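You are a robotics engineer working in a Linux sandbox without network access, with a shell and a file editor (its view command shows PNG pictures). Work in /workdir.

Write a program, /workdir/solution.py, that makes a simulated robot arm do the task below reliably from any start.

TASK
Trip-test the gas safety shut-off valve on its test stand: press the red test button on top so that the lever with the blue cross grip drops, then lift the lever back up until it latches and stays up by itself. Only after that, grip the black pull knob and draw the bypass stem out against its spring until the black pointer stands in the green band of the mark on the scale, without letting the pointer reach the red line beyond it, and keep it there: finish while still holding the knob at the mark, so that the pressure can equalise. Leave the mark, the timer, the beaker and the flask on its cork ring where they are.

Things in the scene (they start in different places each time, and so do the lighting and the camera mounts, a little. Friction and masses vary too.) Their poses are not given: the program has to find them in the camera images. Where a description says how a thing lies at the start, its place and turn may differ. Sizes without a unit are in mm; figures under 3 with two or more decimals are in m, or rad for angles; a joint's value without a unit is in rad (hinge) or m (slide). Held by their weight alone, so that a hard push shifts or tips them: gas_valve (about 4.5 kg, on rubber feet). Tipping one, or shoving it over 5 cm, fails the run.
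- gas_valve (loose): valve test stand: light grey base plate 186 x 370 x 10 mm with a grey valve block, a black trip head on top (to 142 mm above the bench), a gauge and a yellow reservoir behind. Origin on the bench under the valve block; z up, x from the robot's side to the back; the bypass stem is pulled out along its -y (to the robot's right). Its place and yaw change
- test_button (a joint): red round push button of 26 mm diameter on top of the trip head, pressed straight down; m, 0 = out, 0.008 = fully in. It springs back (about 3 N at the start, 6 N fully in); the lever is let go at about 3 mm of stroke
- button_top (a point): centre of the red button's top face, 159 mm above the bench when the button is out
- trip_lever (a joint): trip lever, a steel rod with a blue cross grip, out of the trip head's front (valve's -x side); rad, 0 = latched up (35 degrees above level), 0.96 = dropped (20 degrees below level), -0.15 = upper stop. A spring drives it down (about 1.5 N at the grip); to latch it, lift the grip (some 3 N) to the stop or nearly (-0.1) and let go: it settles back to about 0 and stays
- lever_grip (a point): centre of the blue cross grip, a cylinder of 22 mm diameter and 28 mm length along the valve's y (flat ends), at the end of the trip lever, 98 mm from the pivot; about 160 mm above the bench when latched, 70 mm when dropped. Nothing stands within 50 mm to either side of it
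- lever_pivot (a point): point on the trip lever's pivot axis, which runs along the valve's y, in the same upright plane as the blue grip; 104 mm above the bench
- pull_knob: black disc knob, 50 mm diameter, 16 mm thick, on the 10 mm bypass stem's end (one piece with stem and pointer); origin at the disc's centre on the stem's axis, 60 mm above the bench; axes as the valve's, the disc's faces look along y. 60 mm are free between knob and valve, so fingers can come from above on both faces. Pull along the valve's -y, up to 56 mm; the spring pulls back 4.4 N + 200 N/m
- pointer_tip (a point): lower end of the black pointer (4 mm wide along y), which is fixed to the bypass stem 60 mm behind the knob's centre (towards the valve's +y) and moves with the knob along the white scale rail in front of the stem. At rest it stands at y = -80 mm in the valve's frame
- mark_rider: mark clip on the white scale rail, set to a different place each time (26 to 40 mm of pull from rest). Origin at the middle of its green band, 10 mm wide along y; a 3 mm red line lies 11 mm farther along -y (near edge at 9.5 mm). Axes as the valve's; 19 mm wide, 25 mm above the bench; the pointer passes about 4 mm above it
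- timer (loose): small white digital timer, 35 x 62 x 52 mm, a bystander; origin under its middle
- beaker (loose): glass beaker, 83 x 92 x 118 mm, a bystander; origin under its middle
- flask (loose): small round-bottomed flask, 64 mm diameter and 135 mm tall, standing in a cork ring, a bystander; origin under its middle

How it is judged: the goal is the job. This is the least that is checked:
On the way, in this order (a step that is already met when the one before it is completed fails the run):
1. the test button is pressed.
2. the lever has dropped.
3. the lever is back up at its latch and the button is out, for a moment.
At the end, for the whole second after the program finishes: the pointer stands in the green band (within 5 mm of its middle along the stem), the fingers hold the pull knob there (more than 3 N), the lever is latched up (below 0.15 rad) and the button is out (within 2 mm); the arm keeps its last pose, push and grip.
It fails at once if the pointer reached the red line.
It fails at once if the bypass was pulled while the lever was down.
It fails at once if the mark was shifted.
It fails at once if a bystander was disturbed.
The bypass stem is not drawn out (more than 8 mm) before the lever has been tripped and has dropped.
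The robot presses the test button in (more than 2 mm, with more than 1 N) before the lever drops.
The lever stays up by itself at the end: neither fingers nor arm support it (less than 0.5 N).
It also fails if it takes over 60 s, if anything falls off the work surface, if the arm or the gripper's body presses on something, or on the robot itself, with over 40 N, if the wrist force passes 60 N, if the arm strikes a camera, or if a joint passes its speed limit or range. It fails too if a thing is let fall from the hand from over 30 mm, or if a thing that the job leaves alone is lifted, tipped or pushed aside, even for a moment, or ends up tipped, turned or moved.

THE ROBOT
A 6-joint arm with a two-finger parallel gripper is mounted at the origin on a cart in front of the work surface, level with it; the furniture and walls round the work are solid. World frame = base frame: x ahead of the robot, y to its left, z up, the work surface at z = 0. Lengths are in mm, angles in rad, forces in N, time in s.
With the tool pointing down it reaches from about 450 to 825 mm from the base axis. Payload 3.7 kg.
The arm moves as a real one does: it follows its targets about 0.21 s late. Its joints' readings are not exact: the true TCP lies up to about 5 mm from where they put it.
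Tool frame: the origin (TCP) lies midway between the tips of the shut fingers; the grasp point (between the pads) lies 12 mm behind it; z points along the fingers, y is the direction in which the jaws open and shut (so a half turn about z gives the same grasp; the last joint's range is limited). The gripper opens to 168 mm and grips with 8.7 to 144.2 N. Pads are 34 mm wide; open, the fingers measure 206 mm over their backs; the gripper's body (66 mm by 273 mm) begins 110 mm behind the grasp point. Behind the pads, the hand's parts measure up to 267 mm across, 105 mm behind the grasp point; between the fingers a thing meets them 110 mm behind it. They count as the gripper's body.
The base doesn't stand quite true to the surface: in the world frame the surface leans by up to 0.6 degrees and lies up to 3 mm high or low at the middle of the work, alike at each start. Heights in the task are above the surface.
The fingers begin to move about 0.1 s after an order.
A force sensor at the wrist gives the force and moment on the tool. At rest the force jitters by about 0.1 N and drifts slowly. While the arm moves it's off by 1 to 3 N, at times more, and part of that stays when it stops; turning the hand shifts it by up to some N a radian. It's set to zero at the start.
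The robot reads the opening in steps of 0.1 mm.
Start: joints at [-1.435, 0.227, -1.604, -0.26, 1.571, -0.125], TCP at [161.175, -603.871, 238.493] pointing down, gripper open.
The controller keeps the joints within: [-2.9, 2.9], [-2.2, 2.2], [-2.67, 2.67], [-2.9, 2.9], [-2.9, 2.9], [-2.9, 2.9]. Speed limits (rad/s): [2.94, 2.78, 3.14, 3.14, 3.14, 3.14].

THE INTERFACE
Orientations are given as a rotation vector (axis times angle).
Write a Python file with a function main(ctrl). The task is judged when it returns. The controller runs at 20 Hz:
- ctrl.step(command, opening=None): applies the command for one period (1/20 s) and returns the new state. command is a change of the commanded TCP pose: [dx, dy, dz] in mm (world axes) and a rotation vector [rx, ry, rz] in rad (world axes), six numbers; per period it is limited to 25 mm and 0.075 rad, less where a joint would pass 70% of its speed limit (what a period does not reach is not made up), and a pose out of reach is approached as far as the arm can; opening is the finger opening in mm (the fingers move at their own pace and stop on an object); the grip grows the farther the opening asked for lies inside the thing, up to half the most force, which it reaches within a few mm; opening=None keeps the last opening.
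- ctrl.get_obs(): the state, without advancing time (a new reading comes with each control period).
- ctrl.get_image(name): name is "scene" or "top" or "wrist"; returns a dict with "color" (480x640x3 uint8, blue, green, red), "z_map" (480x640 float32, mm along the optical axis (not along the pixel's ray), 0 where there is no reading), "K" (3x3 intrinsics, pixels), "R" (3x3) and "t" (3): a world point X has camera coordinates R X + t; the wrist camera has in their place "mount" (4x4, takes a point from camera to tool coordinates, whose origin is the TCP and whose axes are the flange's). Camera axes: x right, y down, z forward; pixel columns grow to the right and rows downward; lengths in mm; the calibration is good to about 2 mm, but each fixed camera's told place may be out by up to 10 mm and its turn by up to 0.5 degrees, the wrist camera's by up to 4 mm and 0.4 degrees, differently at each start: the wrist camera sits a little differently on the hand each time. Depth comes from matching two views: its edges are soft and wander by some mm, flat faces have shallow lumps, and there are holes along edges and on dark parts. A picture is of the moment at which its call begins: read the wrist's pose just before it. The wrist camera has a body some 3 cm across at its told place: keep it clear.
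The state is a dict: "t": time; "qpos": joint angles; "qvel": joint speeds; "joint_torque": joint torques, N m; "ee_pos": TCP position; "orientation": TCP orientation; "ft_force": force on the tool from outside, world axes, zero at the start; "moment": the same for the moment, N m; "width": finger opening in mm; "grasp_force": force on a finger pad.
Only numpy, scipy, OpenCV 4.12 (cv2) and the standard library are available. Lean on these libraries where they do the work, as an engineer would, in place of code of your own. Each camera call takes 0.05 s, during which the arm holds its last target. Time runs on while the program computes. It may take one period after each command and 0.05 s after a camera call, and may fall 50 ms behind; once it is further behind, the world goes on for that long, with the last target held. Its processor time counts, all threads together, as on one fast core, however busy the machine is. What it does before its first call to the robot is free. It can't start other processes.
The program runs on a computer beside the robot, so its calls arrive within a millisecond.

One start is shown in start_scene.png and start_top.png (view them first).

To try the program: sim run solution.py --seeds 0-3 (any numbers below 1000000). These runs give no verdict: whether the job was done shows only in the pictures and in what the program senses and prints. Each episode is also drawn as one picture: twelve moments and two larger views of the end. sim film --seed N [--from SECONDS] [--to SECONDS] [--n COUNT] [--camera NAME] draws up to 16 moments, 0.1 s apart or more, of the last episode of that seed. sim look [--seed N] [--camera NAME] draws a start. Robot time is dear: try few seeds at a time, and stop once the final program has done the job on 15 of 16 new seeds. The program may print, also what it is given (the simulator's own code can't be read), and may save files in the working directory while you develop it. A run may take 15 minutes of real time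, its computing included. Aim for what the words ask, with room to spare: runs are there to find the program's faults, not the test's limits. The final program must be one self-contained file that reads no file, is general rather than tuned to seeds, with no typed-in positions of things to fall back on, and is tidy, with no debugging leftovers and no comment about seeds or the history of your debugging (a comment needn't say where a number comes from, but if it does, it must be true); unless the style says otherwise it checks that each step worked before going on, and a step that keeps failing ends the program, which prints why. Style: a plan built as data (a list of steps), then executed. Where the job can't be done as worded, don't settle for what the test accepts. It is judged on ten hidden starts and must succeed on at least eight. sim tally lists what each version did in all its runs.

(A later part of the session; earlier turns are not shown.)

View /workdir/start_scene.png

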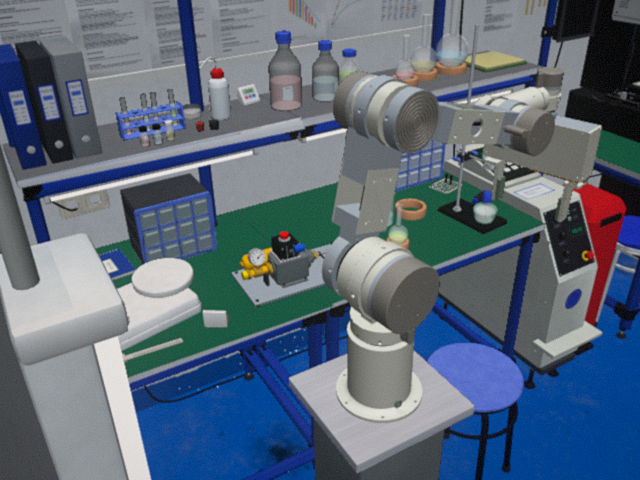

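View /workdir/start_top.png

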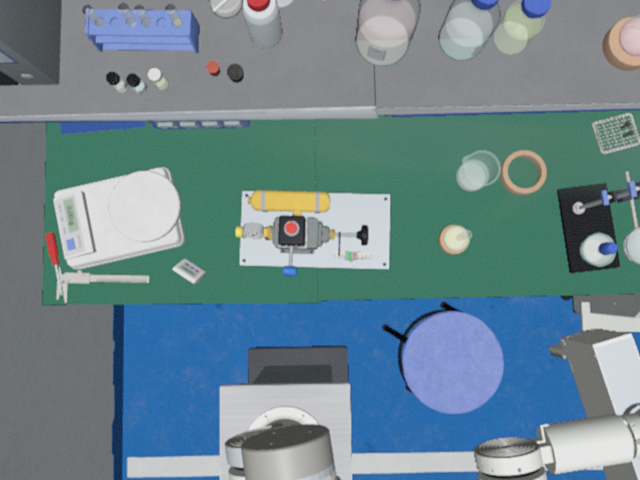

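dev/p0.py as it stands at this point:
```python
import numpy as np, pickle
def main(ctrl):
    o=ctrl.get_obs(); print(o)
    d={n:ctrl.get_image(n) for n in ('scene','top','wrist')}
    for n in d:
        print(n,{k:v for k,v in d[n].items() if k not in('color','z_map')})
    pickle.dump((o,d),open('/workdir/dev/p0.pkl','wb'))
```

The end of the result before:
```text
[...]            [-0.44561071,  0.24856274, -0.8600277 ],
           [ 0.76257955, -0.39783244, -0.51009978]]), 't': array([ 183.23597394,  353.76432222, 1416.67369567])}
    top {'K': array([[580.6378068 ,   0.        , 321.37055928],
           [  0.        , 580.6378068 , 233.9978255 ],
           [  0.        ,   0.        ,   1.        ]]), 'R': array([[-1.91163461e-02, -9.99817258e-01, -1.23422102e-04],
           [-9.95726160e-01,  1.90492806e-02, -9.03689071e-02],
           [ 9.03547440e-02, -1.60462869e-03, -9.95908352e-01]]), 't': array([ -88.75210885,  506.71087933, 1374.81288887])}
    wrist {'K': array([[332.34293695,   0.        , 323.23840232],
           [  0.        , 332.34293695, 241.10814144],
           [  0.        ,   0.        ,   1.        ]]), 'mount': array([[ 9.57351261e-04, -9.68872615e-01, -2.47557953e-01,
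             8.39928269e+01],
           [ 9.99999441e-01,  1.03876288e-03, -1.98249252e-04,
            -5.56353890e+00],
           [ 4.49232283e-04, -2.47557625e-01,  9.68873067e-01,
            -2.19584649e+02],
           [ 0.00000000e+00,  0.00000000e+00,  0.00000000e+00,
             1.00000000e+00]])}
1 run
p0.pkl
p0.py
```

```bash
cd /workdir; cat > dev/v0.py <<'E'
import numpy as np,pickle,cv2
from scipy.spatial.transform import Rotation as Ro
o,d=pickle.load(open('dev/p0.pkl','rb'))
print(Ro.from_rotvec(o['orientation']).as_matrix())
def cloud(im):
    K=im['K'];v,u=np.mgrid[:480,:640];z=im['z_map']
    P=np.stack([(u-K[0,2])/K[0,0]*z,(v-K[1,2])/K[1,1]*z,z],-1)
    return (P-im['t'])@im['R']
out=[]
for n in('top','scene'):
    P=cloud(d[n]);print(n,-d[n]['R'].T@d[n]['t'])
    h=cv2.applyColorMap(np.clip((P[...,2]+50)/650*255,0,255).astype('u1'),cv2.COLORMAP_TURBO);h[d[n]['z_map']==0]=0
    out.append(np.hstack([d[n]['color'],h]))
cv2.imwrite('m.png',np.vstack(out))
P=cloud(d['top'])
for p in [(233,186),(243,227),(307,177),(300,105),(300,90),(300,112),(300,120),(300,295),(445,255),(445,200),(577,207),(630,190),(600,248),(135,205),(260,5),(385,30)]: print(p,P[p[1],p[0]].round())
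# height map from both
H=np.full((240,360),-100.)
for n in('top','scene'):
    P=cloud(d[n])[d[n]['z_map']>0]
    i=((1100-P[:,0])/5).astype(int);j=((800-P[:,1])/5).astype(int);m=(i>=0)&(i<240)&(j>=0)&(j<360)
    np.maximum.at(H,(i[m],j[m]),P[m,2])
h=cv2.resize(cv2.applyColorMap(np.clip((H+100)/900*255,0,255).astype('u1'),cv2.COLORMAP_TURBO),None,fx=3,fy=3,interpolation=0)
for x in range(0,1100,200): cv2.putText(h,str(x),(0,int((1100-x)*.6)),0,.5,(255,255,255))
for y in range(-800,800,200): cv2.putText(h,'|'+str(y),(int((800-y)*.6),710),0,.5,(255,255,255))
cv2.imwrite('m2.png',h)
E
python3 dev/v0.py
```

View /workdir/m.png

View /workdir/m2.png

```text
[[ 2.57853625e-01 -9.66183982e-01 -1.43845873e-04]
 [-9.66183327e-01 -2.57853619e-01  1.13567892e-03]
 [-1.13436596e-03 -1.53857442e-04 -9.99999345e-01]]
top [ 378.6277954   -96.18230364 1414.96759274]
scene [-836.75877196  637.49014009 1029.14044554]
(233, 186) [602.  93. 159.]
(243, 227) [510.  71. 166.]
(307, 177) [635. -67.  72.]
(300, 105) [701. -64. 408.]
(300, 90) [729. -65. 407.]
(300, 112) [ 379.  -96. 1415.]
(300, 120) [795. -50.  -7.]
(300, 295) [359. -43.  -9.]
(445, 255) [ 446. -382.   77.]
(445, 200) [ 582. -399.   25.]
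(577, 207) [ 559. -718.   22.]
(630, 190) [ 551. -689.  318.]
(600, 248) [ 454. -731.   98.]
(135, 205) [572. 325. 105.]
(260, 5) [827.  -7. 528.]
(385, 30) [ 778. -204.  536.]
```

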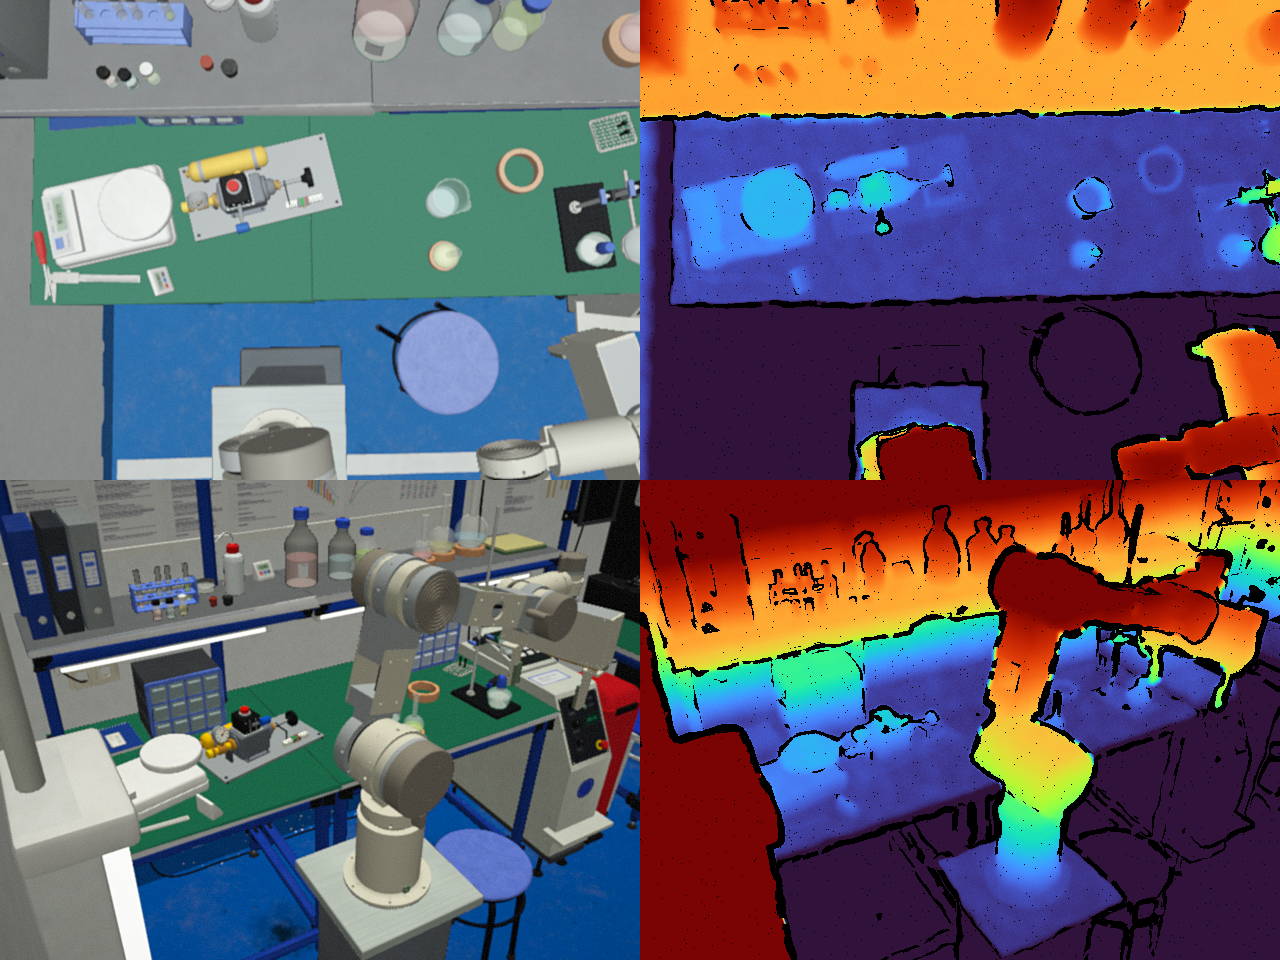

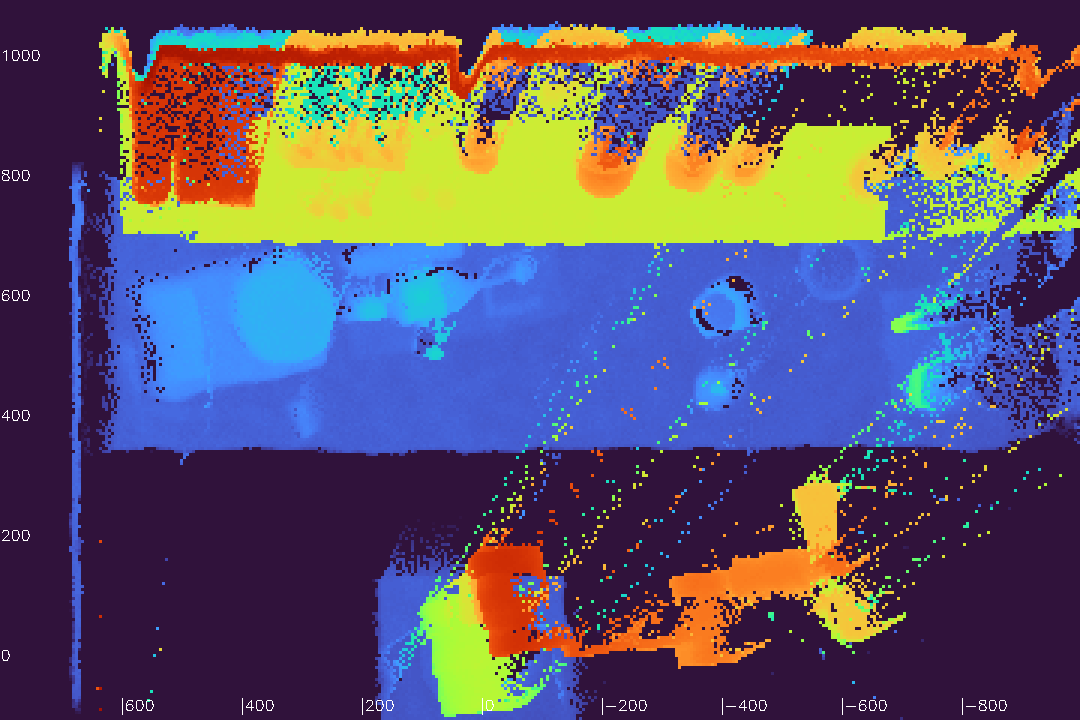

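```bash
cd /workdir; cat > dev/p1.py <<'E'
import numpy as np, pickle, cv2
from scipy.spatial.transform import Rotation as Ro, Slerp
def cloud(im):
    K=im['K'];v,u=np.mgrid[:480,:640];z=im['z_map']
    P=np.stack([(u-K[0,2])/K[0,0]*z,(v-K[1,2])/K[1,1]*z,z],-1)
    return (P-im['t'])@im['R']
def ori(yaw,tilt): return Ro.from_euler('z',yaw)*Ro.from_euler('y',-tilt)*Ro.from_euler('x',np.pi)
def main(ctrl):
    o=ctrl.get_obs(); log=[]; shots=[]
    S={'p':o['ee_pos'].copy(),'r':Ro.from_rotvec(o['orientation'])}
    def go(p,r,T,op=None):
        p0=S['p'].copy(); sl=Slerp([0,1],Ro.concatenate([S['r'],r])); n=int(T*20)
        for i in range(1,n+1):
            s=i/n; s=s*s*(3-2*s); q=p0+(np.array(p)-p0)*s; rr=sl(s)
            log.append((q,ctrl.step(np.r_[q-S['p'],(rr*S['r'].inv()).as_rotvec()],op))); S['p']=q;S['r']=rr
        for i in range(12): log.append((q,ctrl.step(np.zeros(6))))
        o=ctrl.get_obs(); shots.append((o,{n:ctrl.get_image(n) for n in('wrist','scene','top')}))
        print(np.round(p),(o['ee_pos']-p).round(1),o['qpos'].round(2),o['ft_force'].round(1))
    im=ctrl.get_image('top'); P=cloud(im); h=cv2.cvtColor(im['color'],cv2.COLOR_BGR2HSV).astype(int)
    m=(P[...,2]>135)&(P[...,2]<185)&(abs(P[...,1])<250)&(P[...,0]>350)&(h[...,1]>130)
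    b=np.median(P[m&((h[...,0]<8)|(h[...,0]>172))],0); g=np.median(P[m&(abs(h[...,0]-110)<12)],0)
    yaw=np.arctan2(*(b-g)[1::-1]); print(b,g,yaw)
    V=lambda x,y,z: np.r_[b[:2],0]+Ro.from_euler('z',yaw).apply([x,y,z])
    go([400,-330,270],ori(-.7,0),2)
    go(V(-110,-60,240),ori(yaw,0),2)
    go(V(-95,0,200),ori(yaw,0),1,60)
    go(V(0,0,200),ori(yaw,.35),1.5,0)
    go(V(-40,-160,200),ori(yaw,.25),1.5,60)
    go(V(0,-160,110),ori(yaw,.25),1.5,50)
    go(V(0,-190,110),ori(yaw+.1,.25)*Ro.from_euler('x',.1),1,16)
    pickle.dump((log,shots),open('/workdir/dev/p1.pkl','wb'))
E
sim run dev/p1.py --seeds 3; ls pics
python3 -c "
import cv2,numpy as np,pickle
log,sh=pickle.load(open('dev/p1.pkl','rb'))
I=[s[1]['wrist']['color'] for s in sh[1:]]
cv2.imwrite('m.png',np.vstack([np.hstack(I[i:i+2]) for i in (0,2,4)]))
I=[s[1]['scene']['color'] for s in sh[1:]]
cv2.imwrite('m2.png',np.vstack([np.hstack(I[i:i+2]) for i in (0,2,4)]))"
```

View /workdir/m.png

View /workdir/m2.png

```text
seed 3: ran (17.16 s, 0.06 s of it while the program computed)
  peaks (forces smoothed over 0.04 s; joint_speed as a share of its limit): {'wrist_N': 1.11, 'joint_speed': 0.22}
  printed:
    [553.07468883 -33.03041715 157.40468847] [456.24506456 -39.67772331 163.60418529] 0.06854197004743229
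    [ 400 -330  270] [-0.3 -0.5  0.5] [-0.84 -0.11 -1.87 -0.18  1.57 -0.14] [-0.1  0.1 -0.4]
    [ 447. -100.  240.] [-0.  -0.5  0.5] [-0.39 -0.29 -2.1  -0.24  1.57 -0.46] [-0.3  0.  -0.2]
    [458. -40. 200.] [ 0.1 -0.4  0.7] [-0.26 -0.24 -2.19 -0.38  1.57 -0.33] [-0.3 -0.1 -0.3]
    [553. -33. 200.] [ 0.1 -0.2  0.8] [-0.27 -0.04 -2.37 -1.09  1.68 -0.32] [-0.6 -0.1 -0.2]
    [ 524. -195.  200.] [0.1 0.2 0.6] [-0.58 -0.03 -2.21 -0.81  1.72 -0.64] [-0.4 -0.  -0.4]
    [ 564. -193.  110.] [ 0.1 -0.3  0.9] [-0.54  0.31 -2.2  -1.14  1.71 -0.59] [-0.4 -0.  -0.3]
    [ 566. -223.  110.] [0.1 0.  0.5] [-0.63  0.32 -2.07 -0.92  1.82 -0.8 ] [-0.1  0.1 -0.1]
seed 3 drawn, picture: /workdir/pics/film_2_3.png
1 run
film_2_3.png
look_1.png
look_2.png
look_3.png
look_4.png
look_5.png
```

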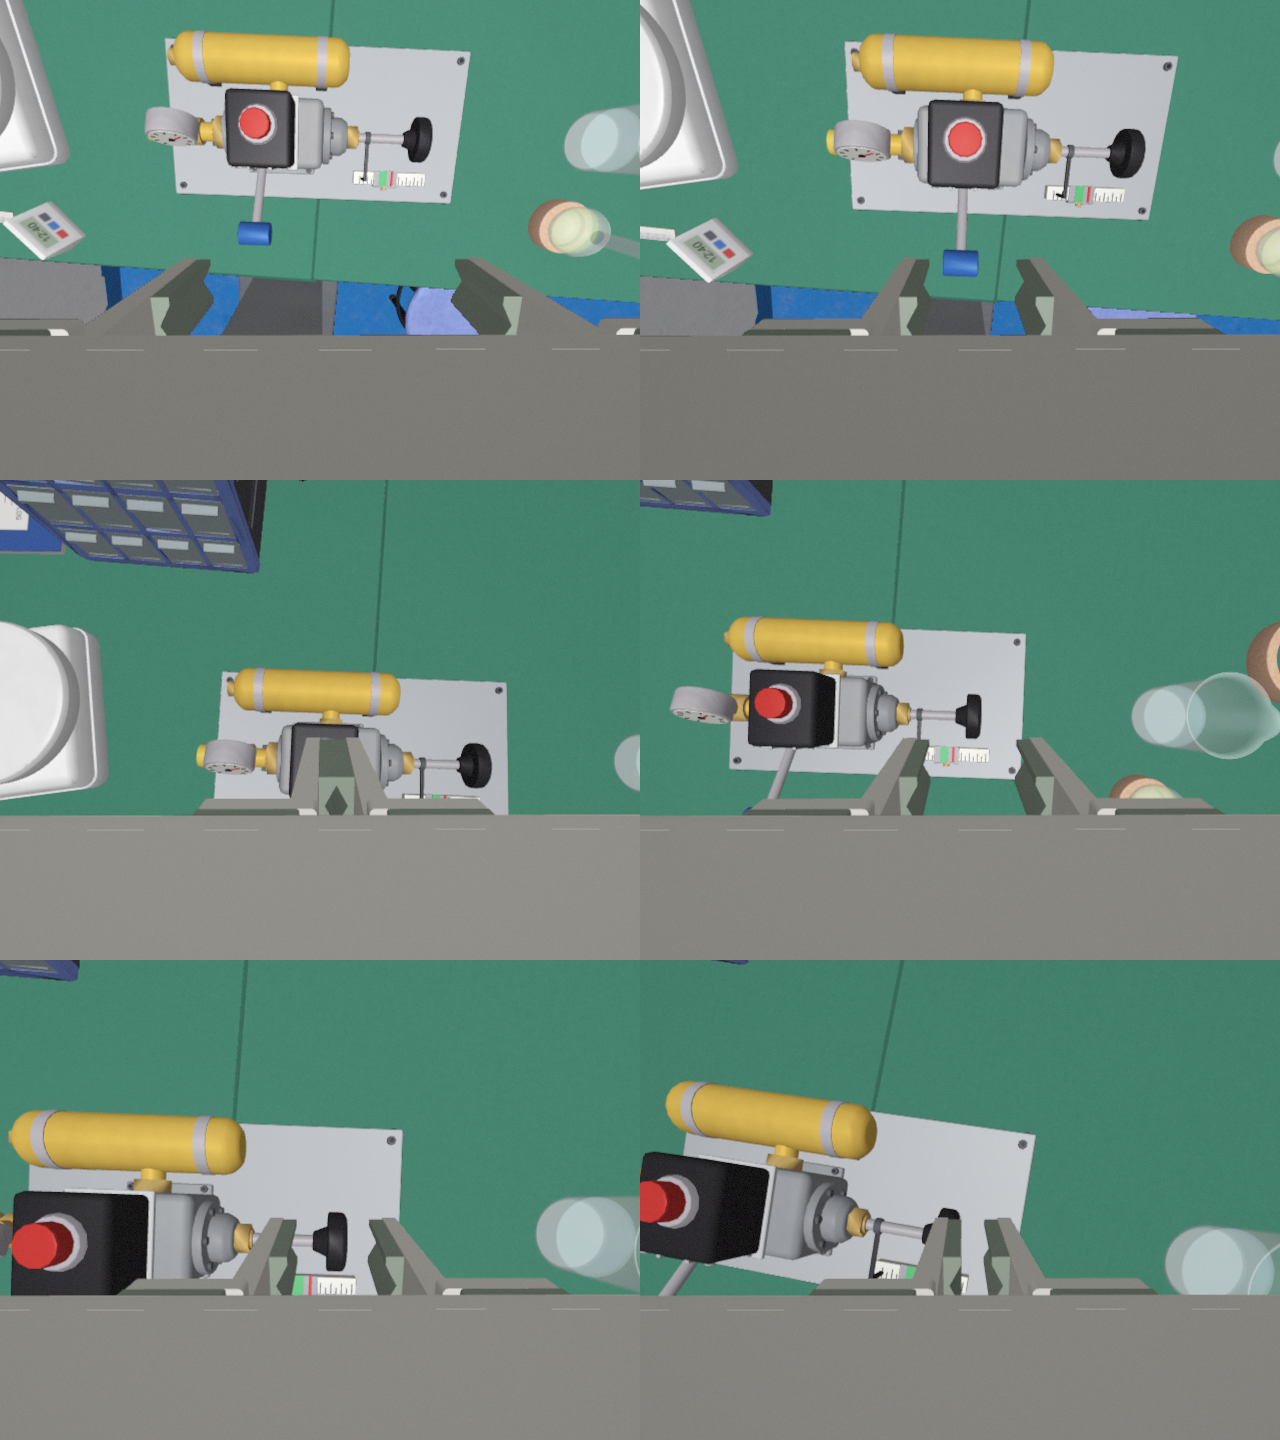

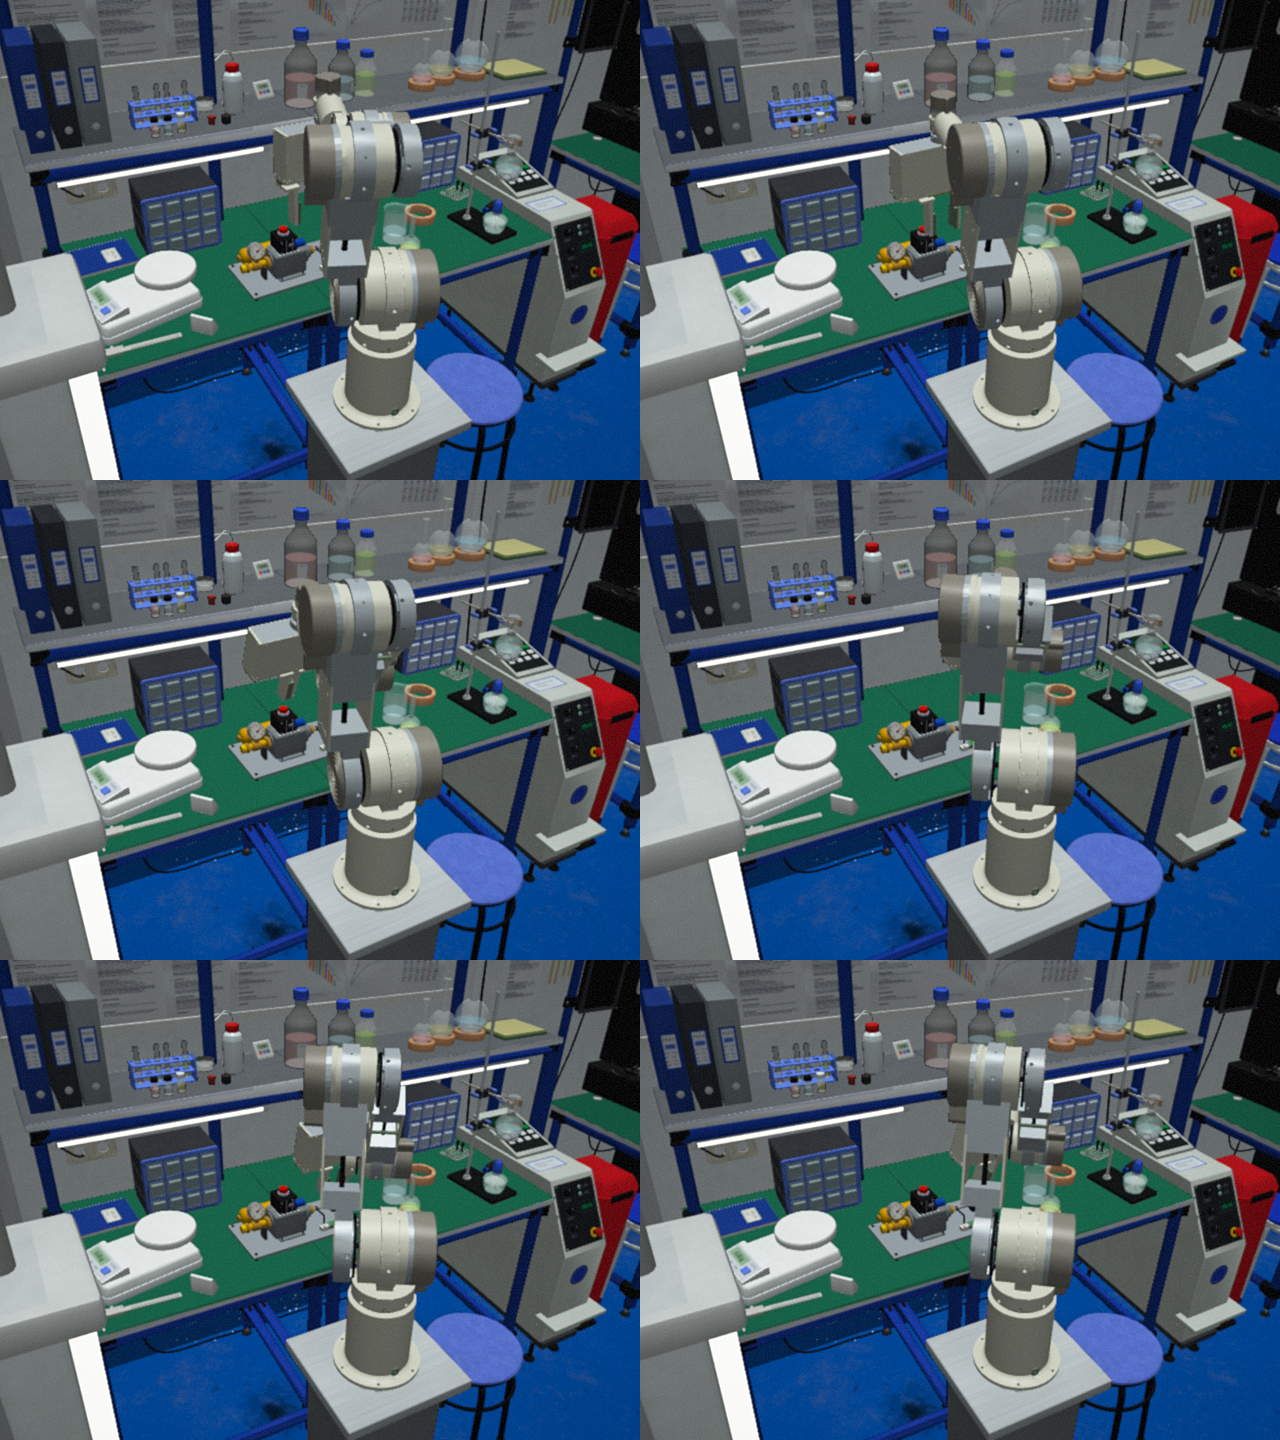

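```bash
cd /workdir; cat > dev/kin.py <<'E'
import numpy as np,pickle
from scipy.spatial.transform import Rotation as Ro
from scipy.optimize import least_squares
def fk(q,a,full=False):
    h,l1,l2,d4,d5,d6,e1,e2=a
    Rz=lambda t:Ro.from_euler('z',t).as_matrix();Ry=lambda t:Ro.from_euler('y',t).as_matrix();Rx=lambda t:Ro.from_euler('x',t).as_matrix()
    R=Rz(q[0]);p=R@[e1,0,h]
    R=R@Ry(q[1]);p=p+R@[0,0,l1];el=p
    R=R@Ry(-q[2]);p=p+R@[e2,0,l2];w1=p
    R=R@Ry(q[3]);p=p+R@[0,d4,d5];w2=p
    R=R@Rz(SG*(q[4]-np.pi/2))
    R=R@np.array([[0,0,1],[0,-1,0],[1,0,0.]])@Rz(q[5])
    p=p+R@[0,0,d6]
    return (p,R,el,w1,w2) if full else p
SG=1
if __name__=='__main__':
  log,sh=pickle.load(open('dev/p1.pkl','rb'))
  O=[o for _,o in log][::4]
  for SG in(1,-1):
    r=least_squares(lambda a:np.concatenate([fk(o['qpos'],a)-o['ee_pos'] for o in O]),[300,400,400,80,100,300,0,0])
    print(SG,r.x.round(1),np.abs(r.fun).max(),max((Ro.from_matrix(fk(o['qpos'],r.x,1)[1])*Ro.from_rotvec(o['orientation']).inv()).magnitude() for o in O))
E
python3 dev/kin.py
cat > dev/v1.py <<'E'
import numpy as np,pickle,cv2
from scipy.spatial.transform import Rotation as Ro
log,sh=pickle.load(open('dev/p1.pkl','rb'))
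c=[]
for k,(x,y) in ((2,(280,110)),(4,(200,190))):
  im=sh[k][1]['wrist']
  z=im['z_map'];d=cv2.applyColorMap(np.clip((z-230)/200*255,0,255).astype('u1'),cv2.COLORMAP_TURBO);d[z==0]=0
  c.append(np.hstack([cv2.resize(i[y:y+(180 if k==2 else 110),x:x+240],None,fx=3.5,fy=3.5,interpolation=cv2.INTER_CUBIC) for i in (im['color'],d)]))
cv2.imwrite('m.png',np.vstack(c))
im=sh[3][1]['wrist'];im2=sh[6][1]['wrist']
cv2.imwrite('m2.png',np.hstack([cv2.resize(i['color'][230:350,230:410],None,fx=4,fy=4,interpolation=cv2.INTER_CUBIC) for i in (im,im2)]))
print(im['mount'],im['K'])
E
python3 dev/v1.py
```

View /workdir/m.png

View /workdir/m2.png

View /workdir/pics/film_2_3.png

```text
1 [309.6 334.6 325.7  78.  230.2 313.4  -0.   -0. ] 1.9326762412674725e-12 1.2114926615080469e-15
-1 [-210.   250.2  203.9   92.9  230.9 -105.9   71.6 -158.6] 50.92307881929156 0.49906425760963147
[[ 9.57351261e-04 -9.68872615e-01 -2.47557953e-01  8.39939600e+01]
 [ 9.99999441e-01  1.03876288e-03 -1.98249252e-04 -5.56324676e+00]
 [ 4.49232283e-04 -2.47557625e-01  9.68873067e-01 -2.19585644e+02]
 [ 0.00000000e+00  0.00000000e+00  0.00000000e+00  1.00000000e+00]] [[332.34293695   0.         323.23840232]
 [  0.         332.34293695 241.10814144]
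 [  0.           0.           1.        ]]
```

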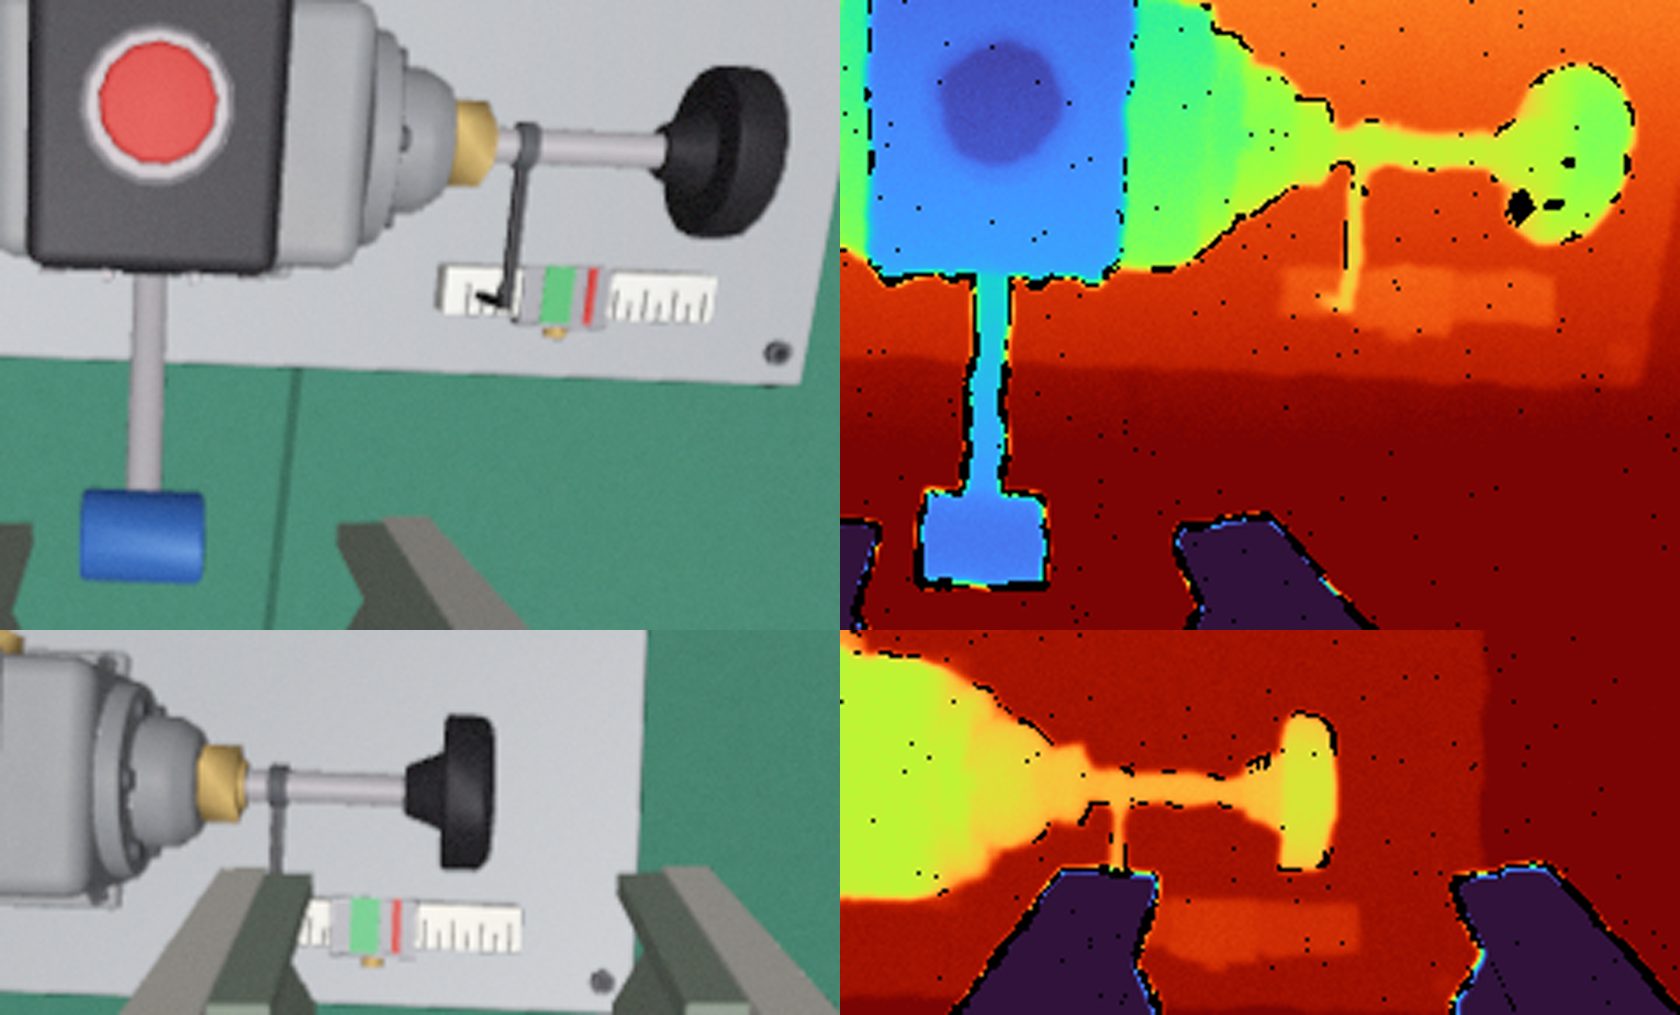

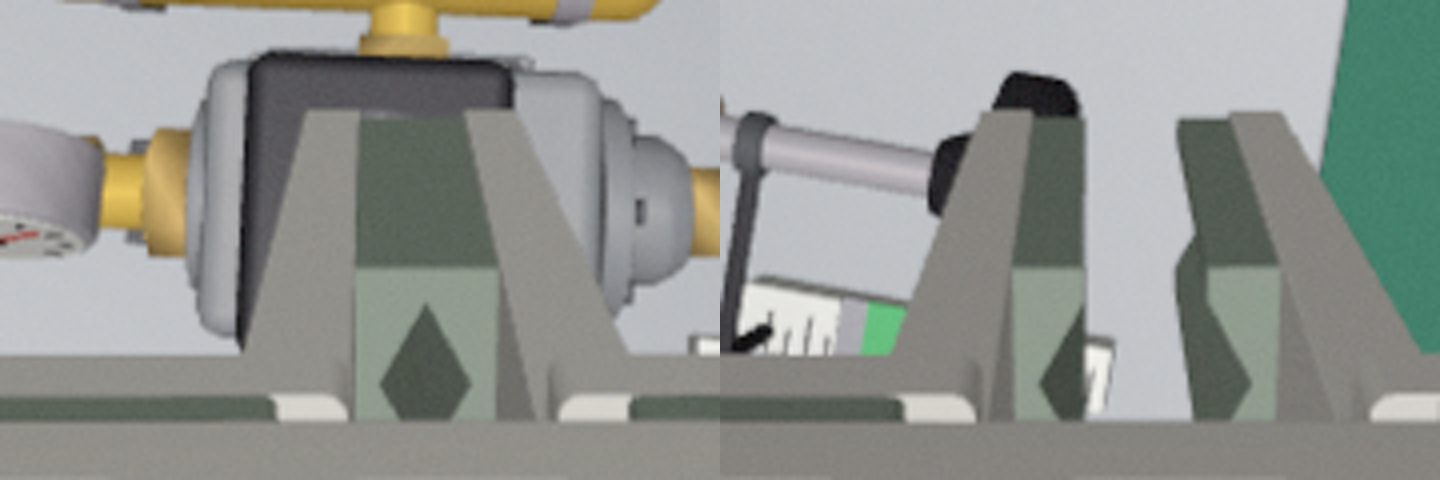

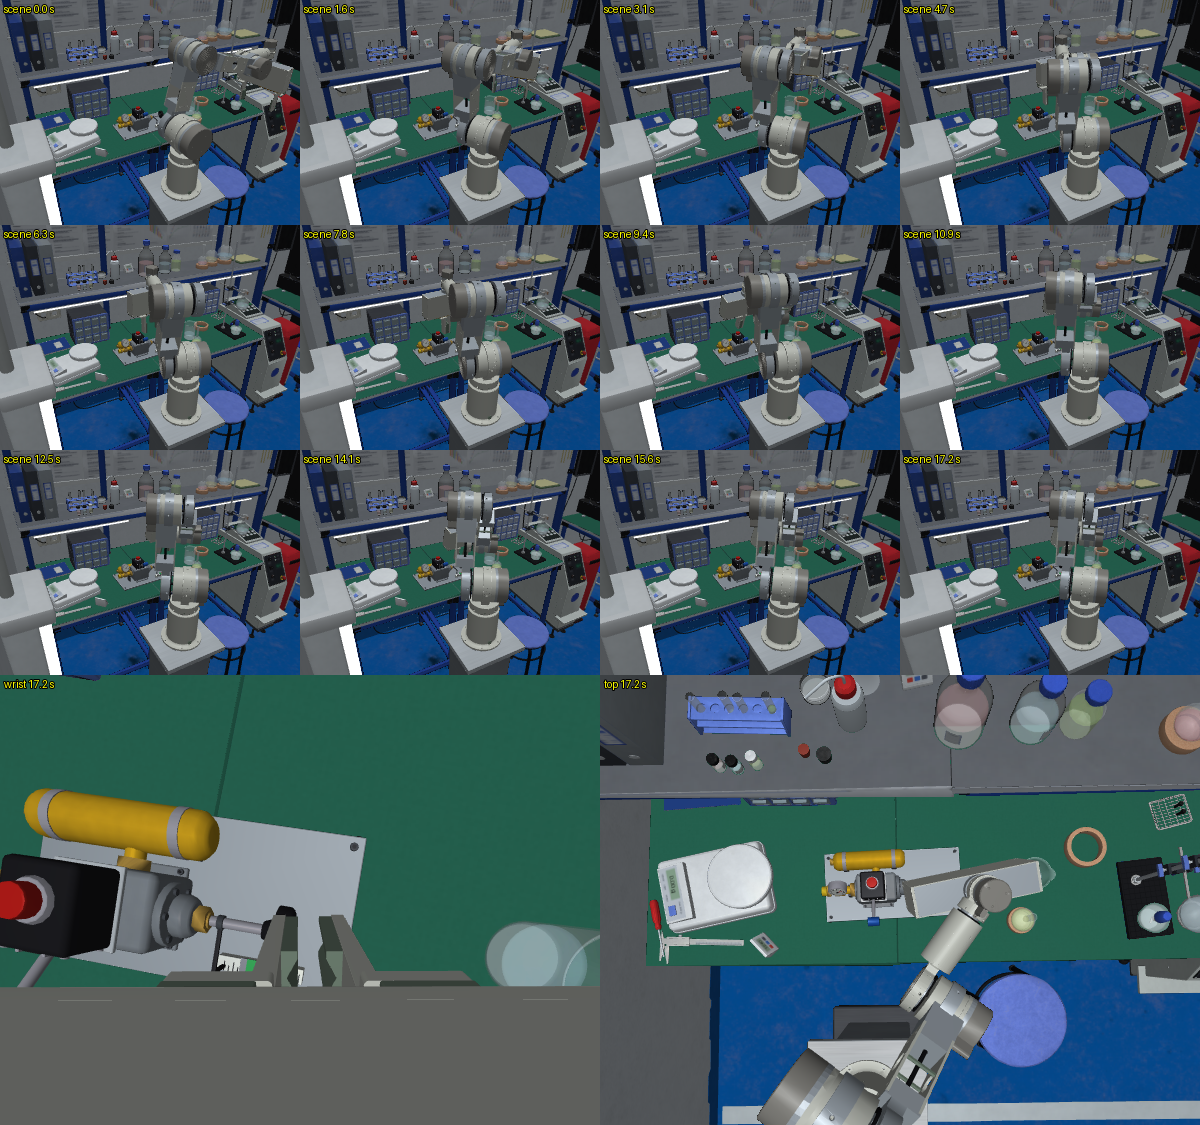

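```bash
cd /workdir; cat > dev/v2.py <<'E'
import numpy as np,pickle,cv2
from scipy.spatial.transform import Rotation as Ro
log,sh=pickle.load(open('dev/p1.pkl','rb'))
def cam(im):
    K=im['K'];v,u=np.mgrid[:480,:640];z=im['z_map']
    return np.stack([(u-K[0,2])/K[0,0]*z,(v-K[1,2])/K[1,1]*z,z],-1)
im=sh[0][1]['scene'];P=((cam(im)-im['t'])@im['R'])[im['z_map']>0]
m=(P[:,0]>640)&(P[:,0]<900)&(P[:,1]>50)&(P[:,1]<400)
for z in range(200,440,10):
    q=P[m&(P[:,2]>z)&(P[:,2]<z+10)]
    if len(q):print(z,len(q),np.percentile(q[:,0],[5,50]).round())
out=[]
for k in(1,2,4,5):
    o,d=sh[k];im=d['wrist'];T=np.eye(4);T[:3,:3]=Ro.from_rotvec(o['orientation']).as_matrix();T[:3,3]=o['ee_pos'];T=T@im['mount']
    P=cam(im)@T[:3,:3].T+T[:3,3];h=cv2.cvtColor(im['color'],cv2.COLOR_BGR2HSV).astype(int)
    ok=im['z_map']>0
    pl=ok&(h[...,1]<40)&(h[...,2]>130)&(abs(P[...,2]-10)<8)&(abs(P[...,1]+90)<200)&(P[...,0]>460)
    pl=cv2.erode(pl.astype('u1'),np.ones((5,5)))>0
    Q=P[pl];A=np.c_[Q[:,:2]-[553,-33],np.ones(len(Q))];c=np.linalg.lstsq(A,Q[:,2],rcond=None)[0];print(k,'plane',c.round(4),np.std(A@c-Q[:,2]).round(2),cv2.minAreaRect(Q[:,:2].astype('f4')))
    red=ok&((h[...,0]<8)|(h[...,0]>172))&(h[...,1]>110)&(P[...,2]>152);print(' red',P[red].mean(0).round(1),np.median(h[red],0))
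    bl=ok&(abs(h[...,0]-110)<12)&(h[...,1]>110)&(P[...,2]>130)&(P[...,2]<200)&(P[...,0]<600)
    if bl.any():print(' blue',np.median(P[bl],0).round(1),np.median(h[bl],0))
    gr=ok&(abs(h[...,0]-67)<10)&(h[...,1]>80)&(P[...,2]>19)&(P[...,2]<35);print(' green',gr.sum(),np.median(P[gr],0).round(1),np.median(h[gr],0),'bench',h[50,560],'plate',np.median(h[pl],0))
    kn=ok&(h[...,2]<70)&(P[...,2]>78)&(P[...,2]<95)&(P[...,1]<-150)&(P[...,1]>-250);print(' knob',np.median(P[kn],0).round(1),np.median(h[kn],0))
    if k in(2,4):
      for z in(25,60):
        x,y=np.mgrid[90:-110:-.4,60:-240:-.4];W=Ro.from_euler('z',.03).apply(np.c_[x.ravel(),y.ravel(),np.full(x.size,z-10+c[2])])+[553,-33,0]
        C=(W-T[:3,3])@T[:3,:3];uv=(C@im['K'].T);uv=(uv[:,:2]/uv[:,2:]).reshape(*x.shape,2).astype('f4')
        out.append(cv2.remap(im['color'],uv,None,cv2.INTER_LINEAR))
    if k==2:
        L=Ro.from_euler('z',-.03).apply(P[ok]-[553,-33,0]);s=L[(L[:,1]<-95)&(L[:,1]>-110)&(L[:,2]>35)]
        for x in range(-70,10,5):
            q=s[(s[:,0]>x)&(s[:,0]<x+5)]
            if len(q):print(x,np.percentile(q[:,2],80).round(1),np.median(q[:,1]).round(1))
cv2.imwrite('m.png',np.vstack([np.hstack(out[:2]),np.hstack(out[2:])]))
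E
python3 dev/v2.py
for s in $(seq 10 33); do sim look --seed $s --camera top; done | awk '{print $2}' > dev/l.txt
python3 -c "
import cv2,numpy as np
I=[cv2.imread(f.strip())[95:310,130:510] for f in open('dev/l.txt')]
cv2.imwrite('m2.png',np.vstack([np.hstack(I[i:i+4]) for i in range(0,24,4)]))"
```

View /workdir/m.png

View /workdir/m2.png

```text
200 544 [792. 812.]
210 842 [802. 847.]
220 2 [898. 898.]
250 4 [885. 889.]
260 2 [866. 868.]
270 2 [845. 852.]
280 2 [827. 828.]
290 2 [813. 817.]
300 11 [779. 789.]
310 56 [766. 775.]
320 98 [749. 758.]
330 148 [734. 743.]
340 199 [720. 730.]
350 243 [711. 719.]
360 394 [706. 714.]
370 418 [706. 713.]
380 346 [703. 709.]
390 388 [698. 705.]
400 664 [696. 708.]
410 1974 [708. 759.]
420 596 [748. 803.]
430 395 [748. 803.]
1 plane [9.10000e-03 6.40000e-03 1.32737e+01] 0.91 ((568.8764038085938, -77.21073913574219), (181.10743713378906, 364.62646484375), 1.8168175220489502)
 red [554.5 -29.5 161.7] [  1. 158. 226.]
 blue [460.8 -33.  171.8] [108.  172.  187.5]
 green 100 [ 509.2 -166.8   28.8] [ 69. 108. 213.] bench [ 80 118 140] plate [107.   9. 206.]
 knob [ 556.6 -196.6   84.1] [130.  21.  48.]
2 plane [8.50000e-03 6.90000e-03 1.30047e+01] 0.86 ((568.6937866210938, -77.0726318359375), (181.71725463867188, 365.50079345703125), 1.7591930627822876)
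 red [554.4 -28.7 161.8] [  1. 152. 227.]
 blue [460.3 -32.  171.9] [108. 174. 185.]
 green 132 [ 509.  -166.6   28.5] [ 68. 121. 197.] bench [ 80 118 140] plate [107.   9. 199.]
 knob [ 556.4 -195.5   83.9] [130.  20.  47.]
-70 313.9 -107.8
-65 324.6 -98.9
-55 49.5 -105.3
-50 59.1 -105.2
-45 61.0 -106.3
-40 60.9 -106.4
-35 61.3 -106.7
-30 61.3 -106.2
-25 61.0 -105.9
-20 61.7 -105.4
-15 60.5 -105.1
-10 65.6 -105.0
-5 69.1 -103.2
0 68.1 -103.5
5 55.0 -107.8
4 plane [9.30000e-03 6.90000e-03 1.38202e+01] 0.84 ((569.2279052734375, -77.32453918457031), (181.22401428222656, 364.5866394042969), 1.8338353633880615)
 red [554.8 -30.7 161.3] [  1. 179. 202.]
 blue [536.6 -58.7 138.1] [110. 128.  16.]
 green 119 [ 509.6 -166.4   29.4] [ 69. 101. 209.] bench [ 80 129 127] plate [107.   9. 199.]
 knob [ 558.7 -197.5   84.2] [130.  21.  44.]
5 plane [9.10000e-03 7.30000e-03 1.38211e+01] 0.74 ((581.1390380859375, -77.11509704589844), (160.5980224609375, 365.3633117675781), 1.4074504375457764)
 red [555.8 -32.1 161.2] [  1. 182. 202.]
 green 141 [ 512.  -168.1   29.6] [ 69. 109. 203.] bench [ 80 117 131] plate [107.   9. 199.]
 knob [ 556.  -198.3   84.5] [130.  20.  44.]
```

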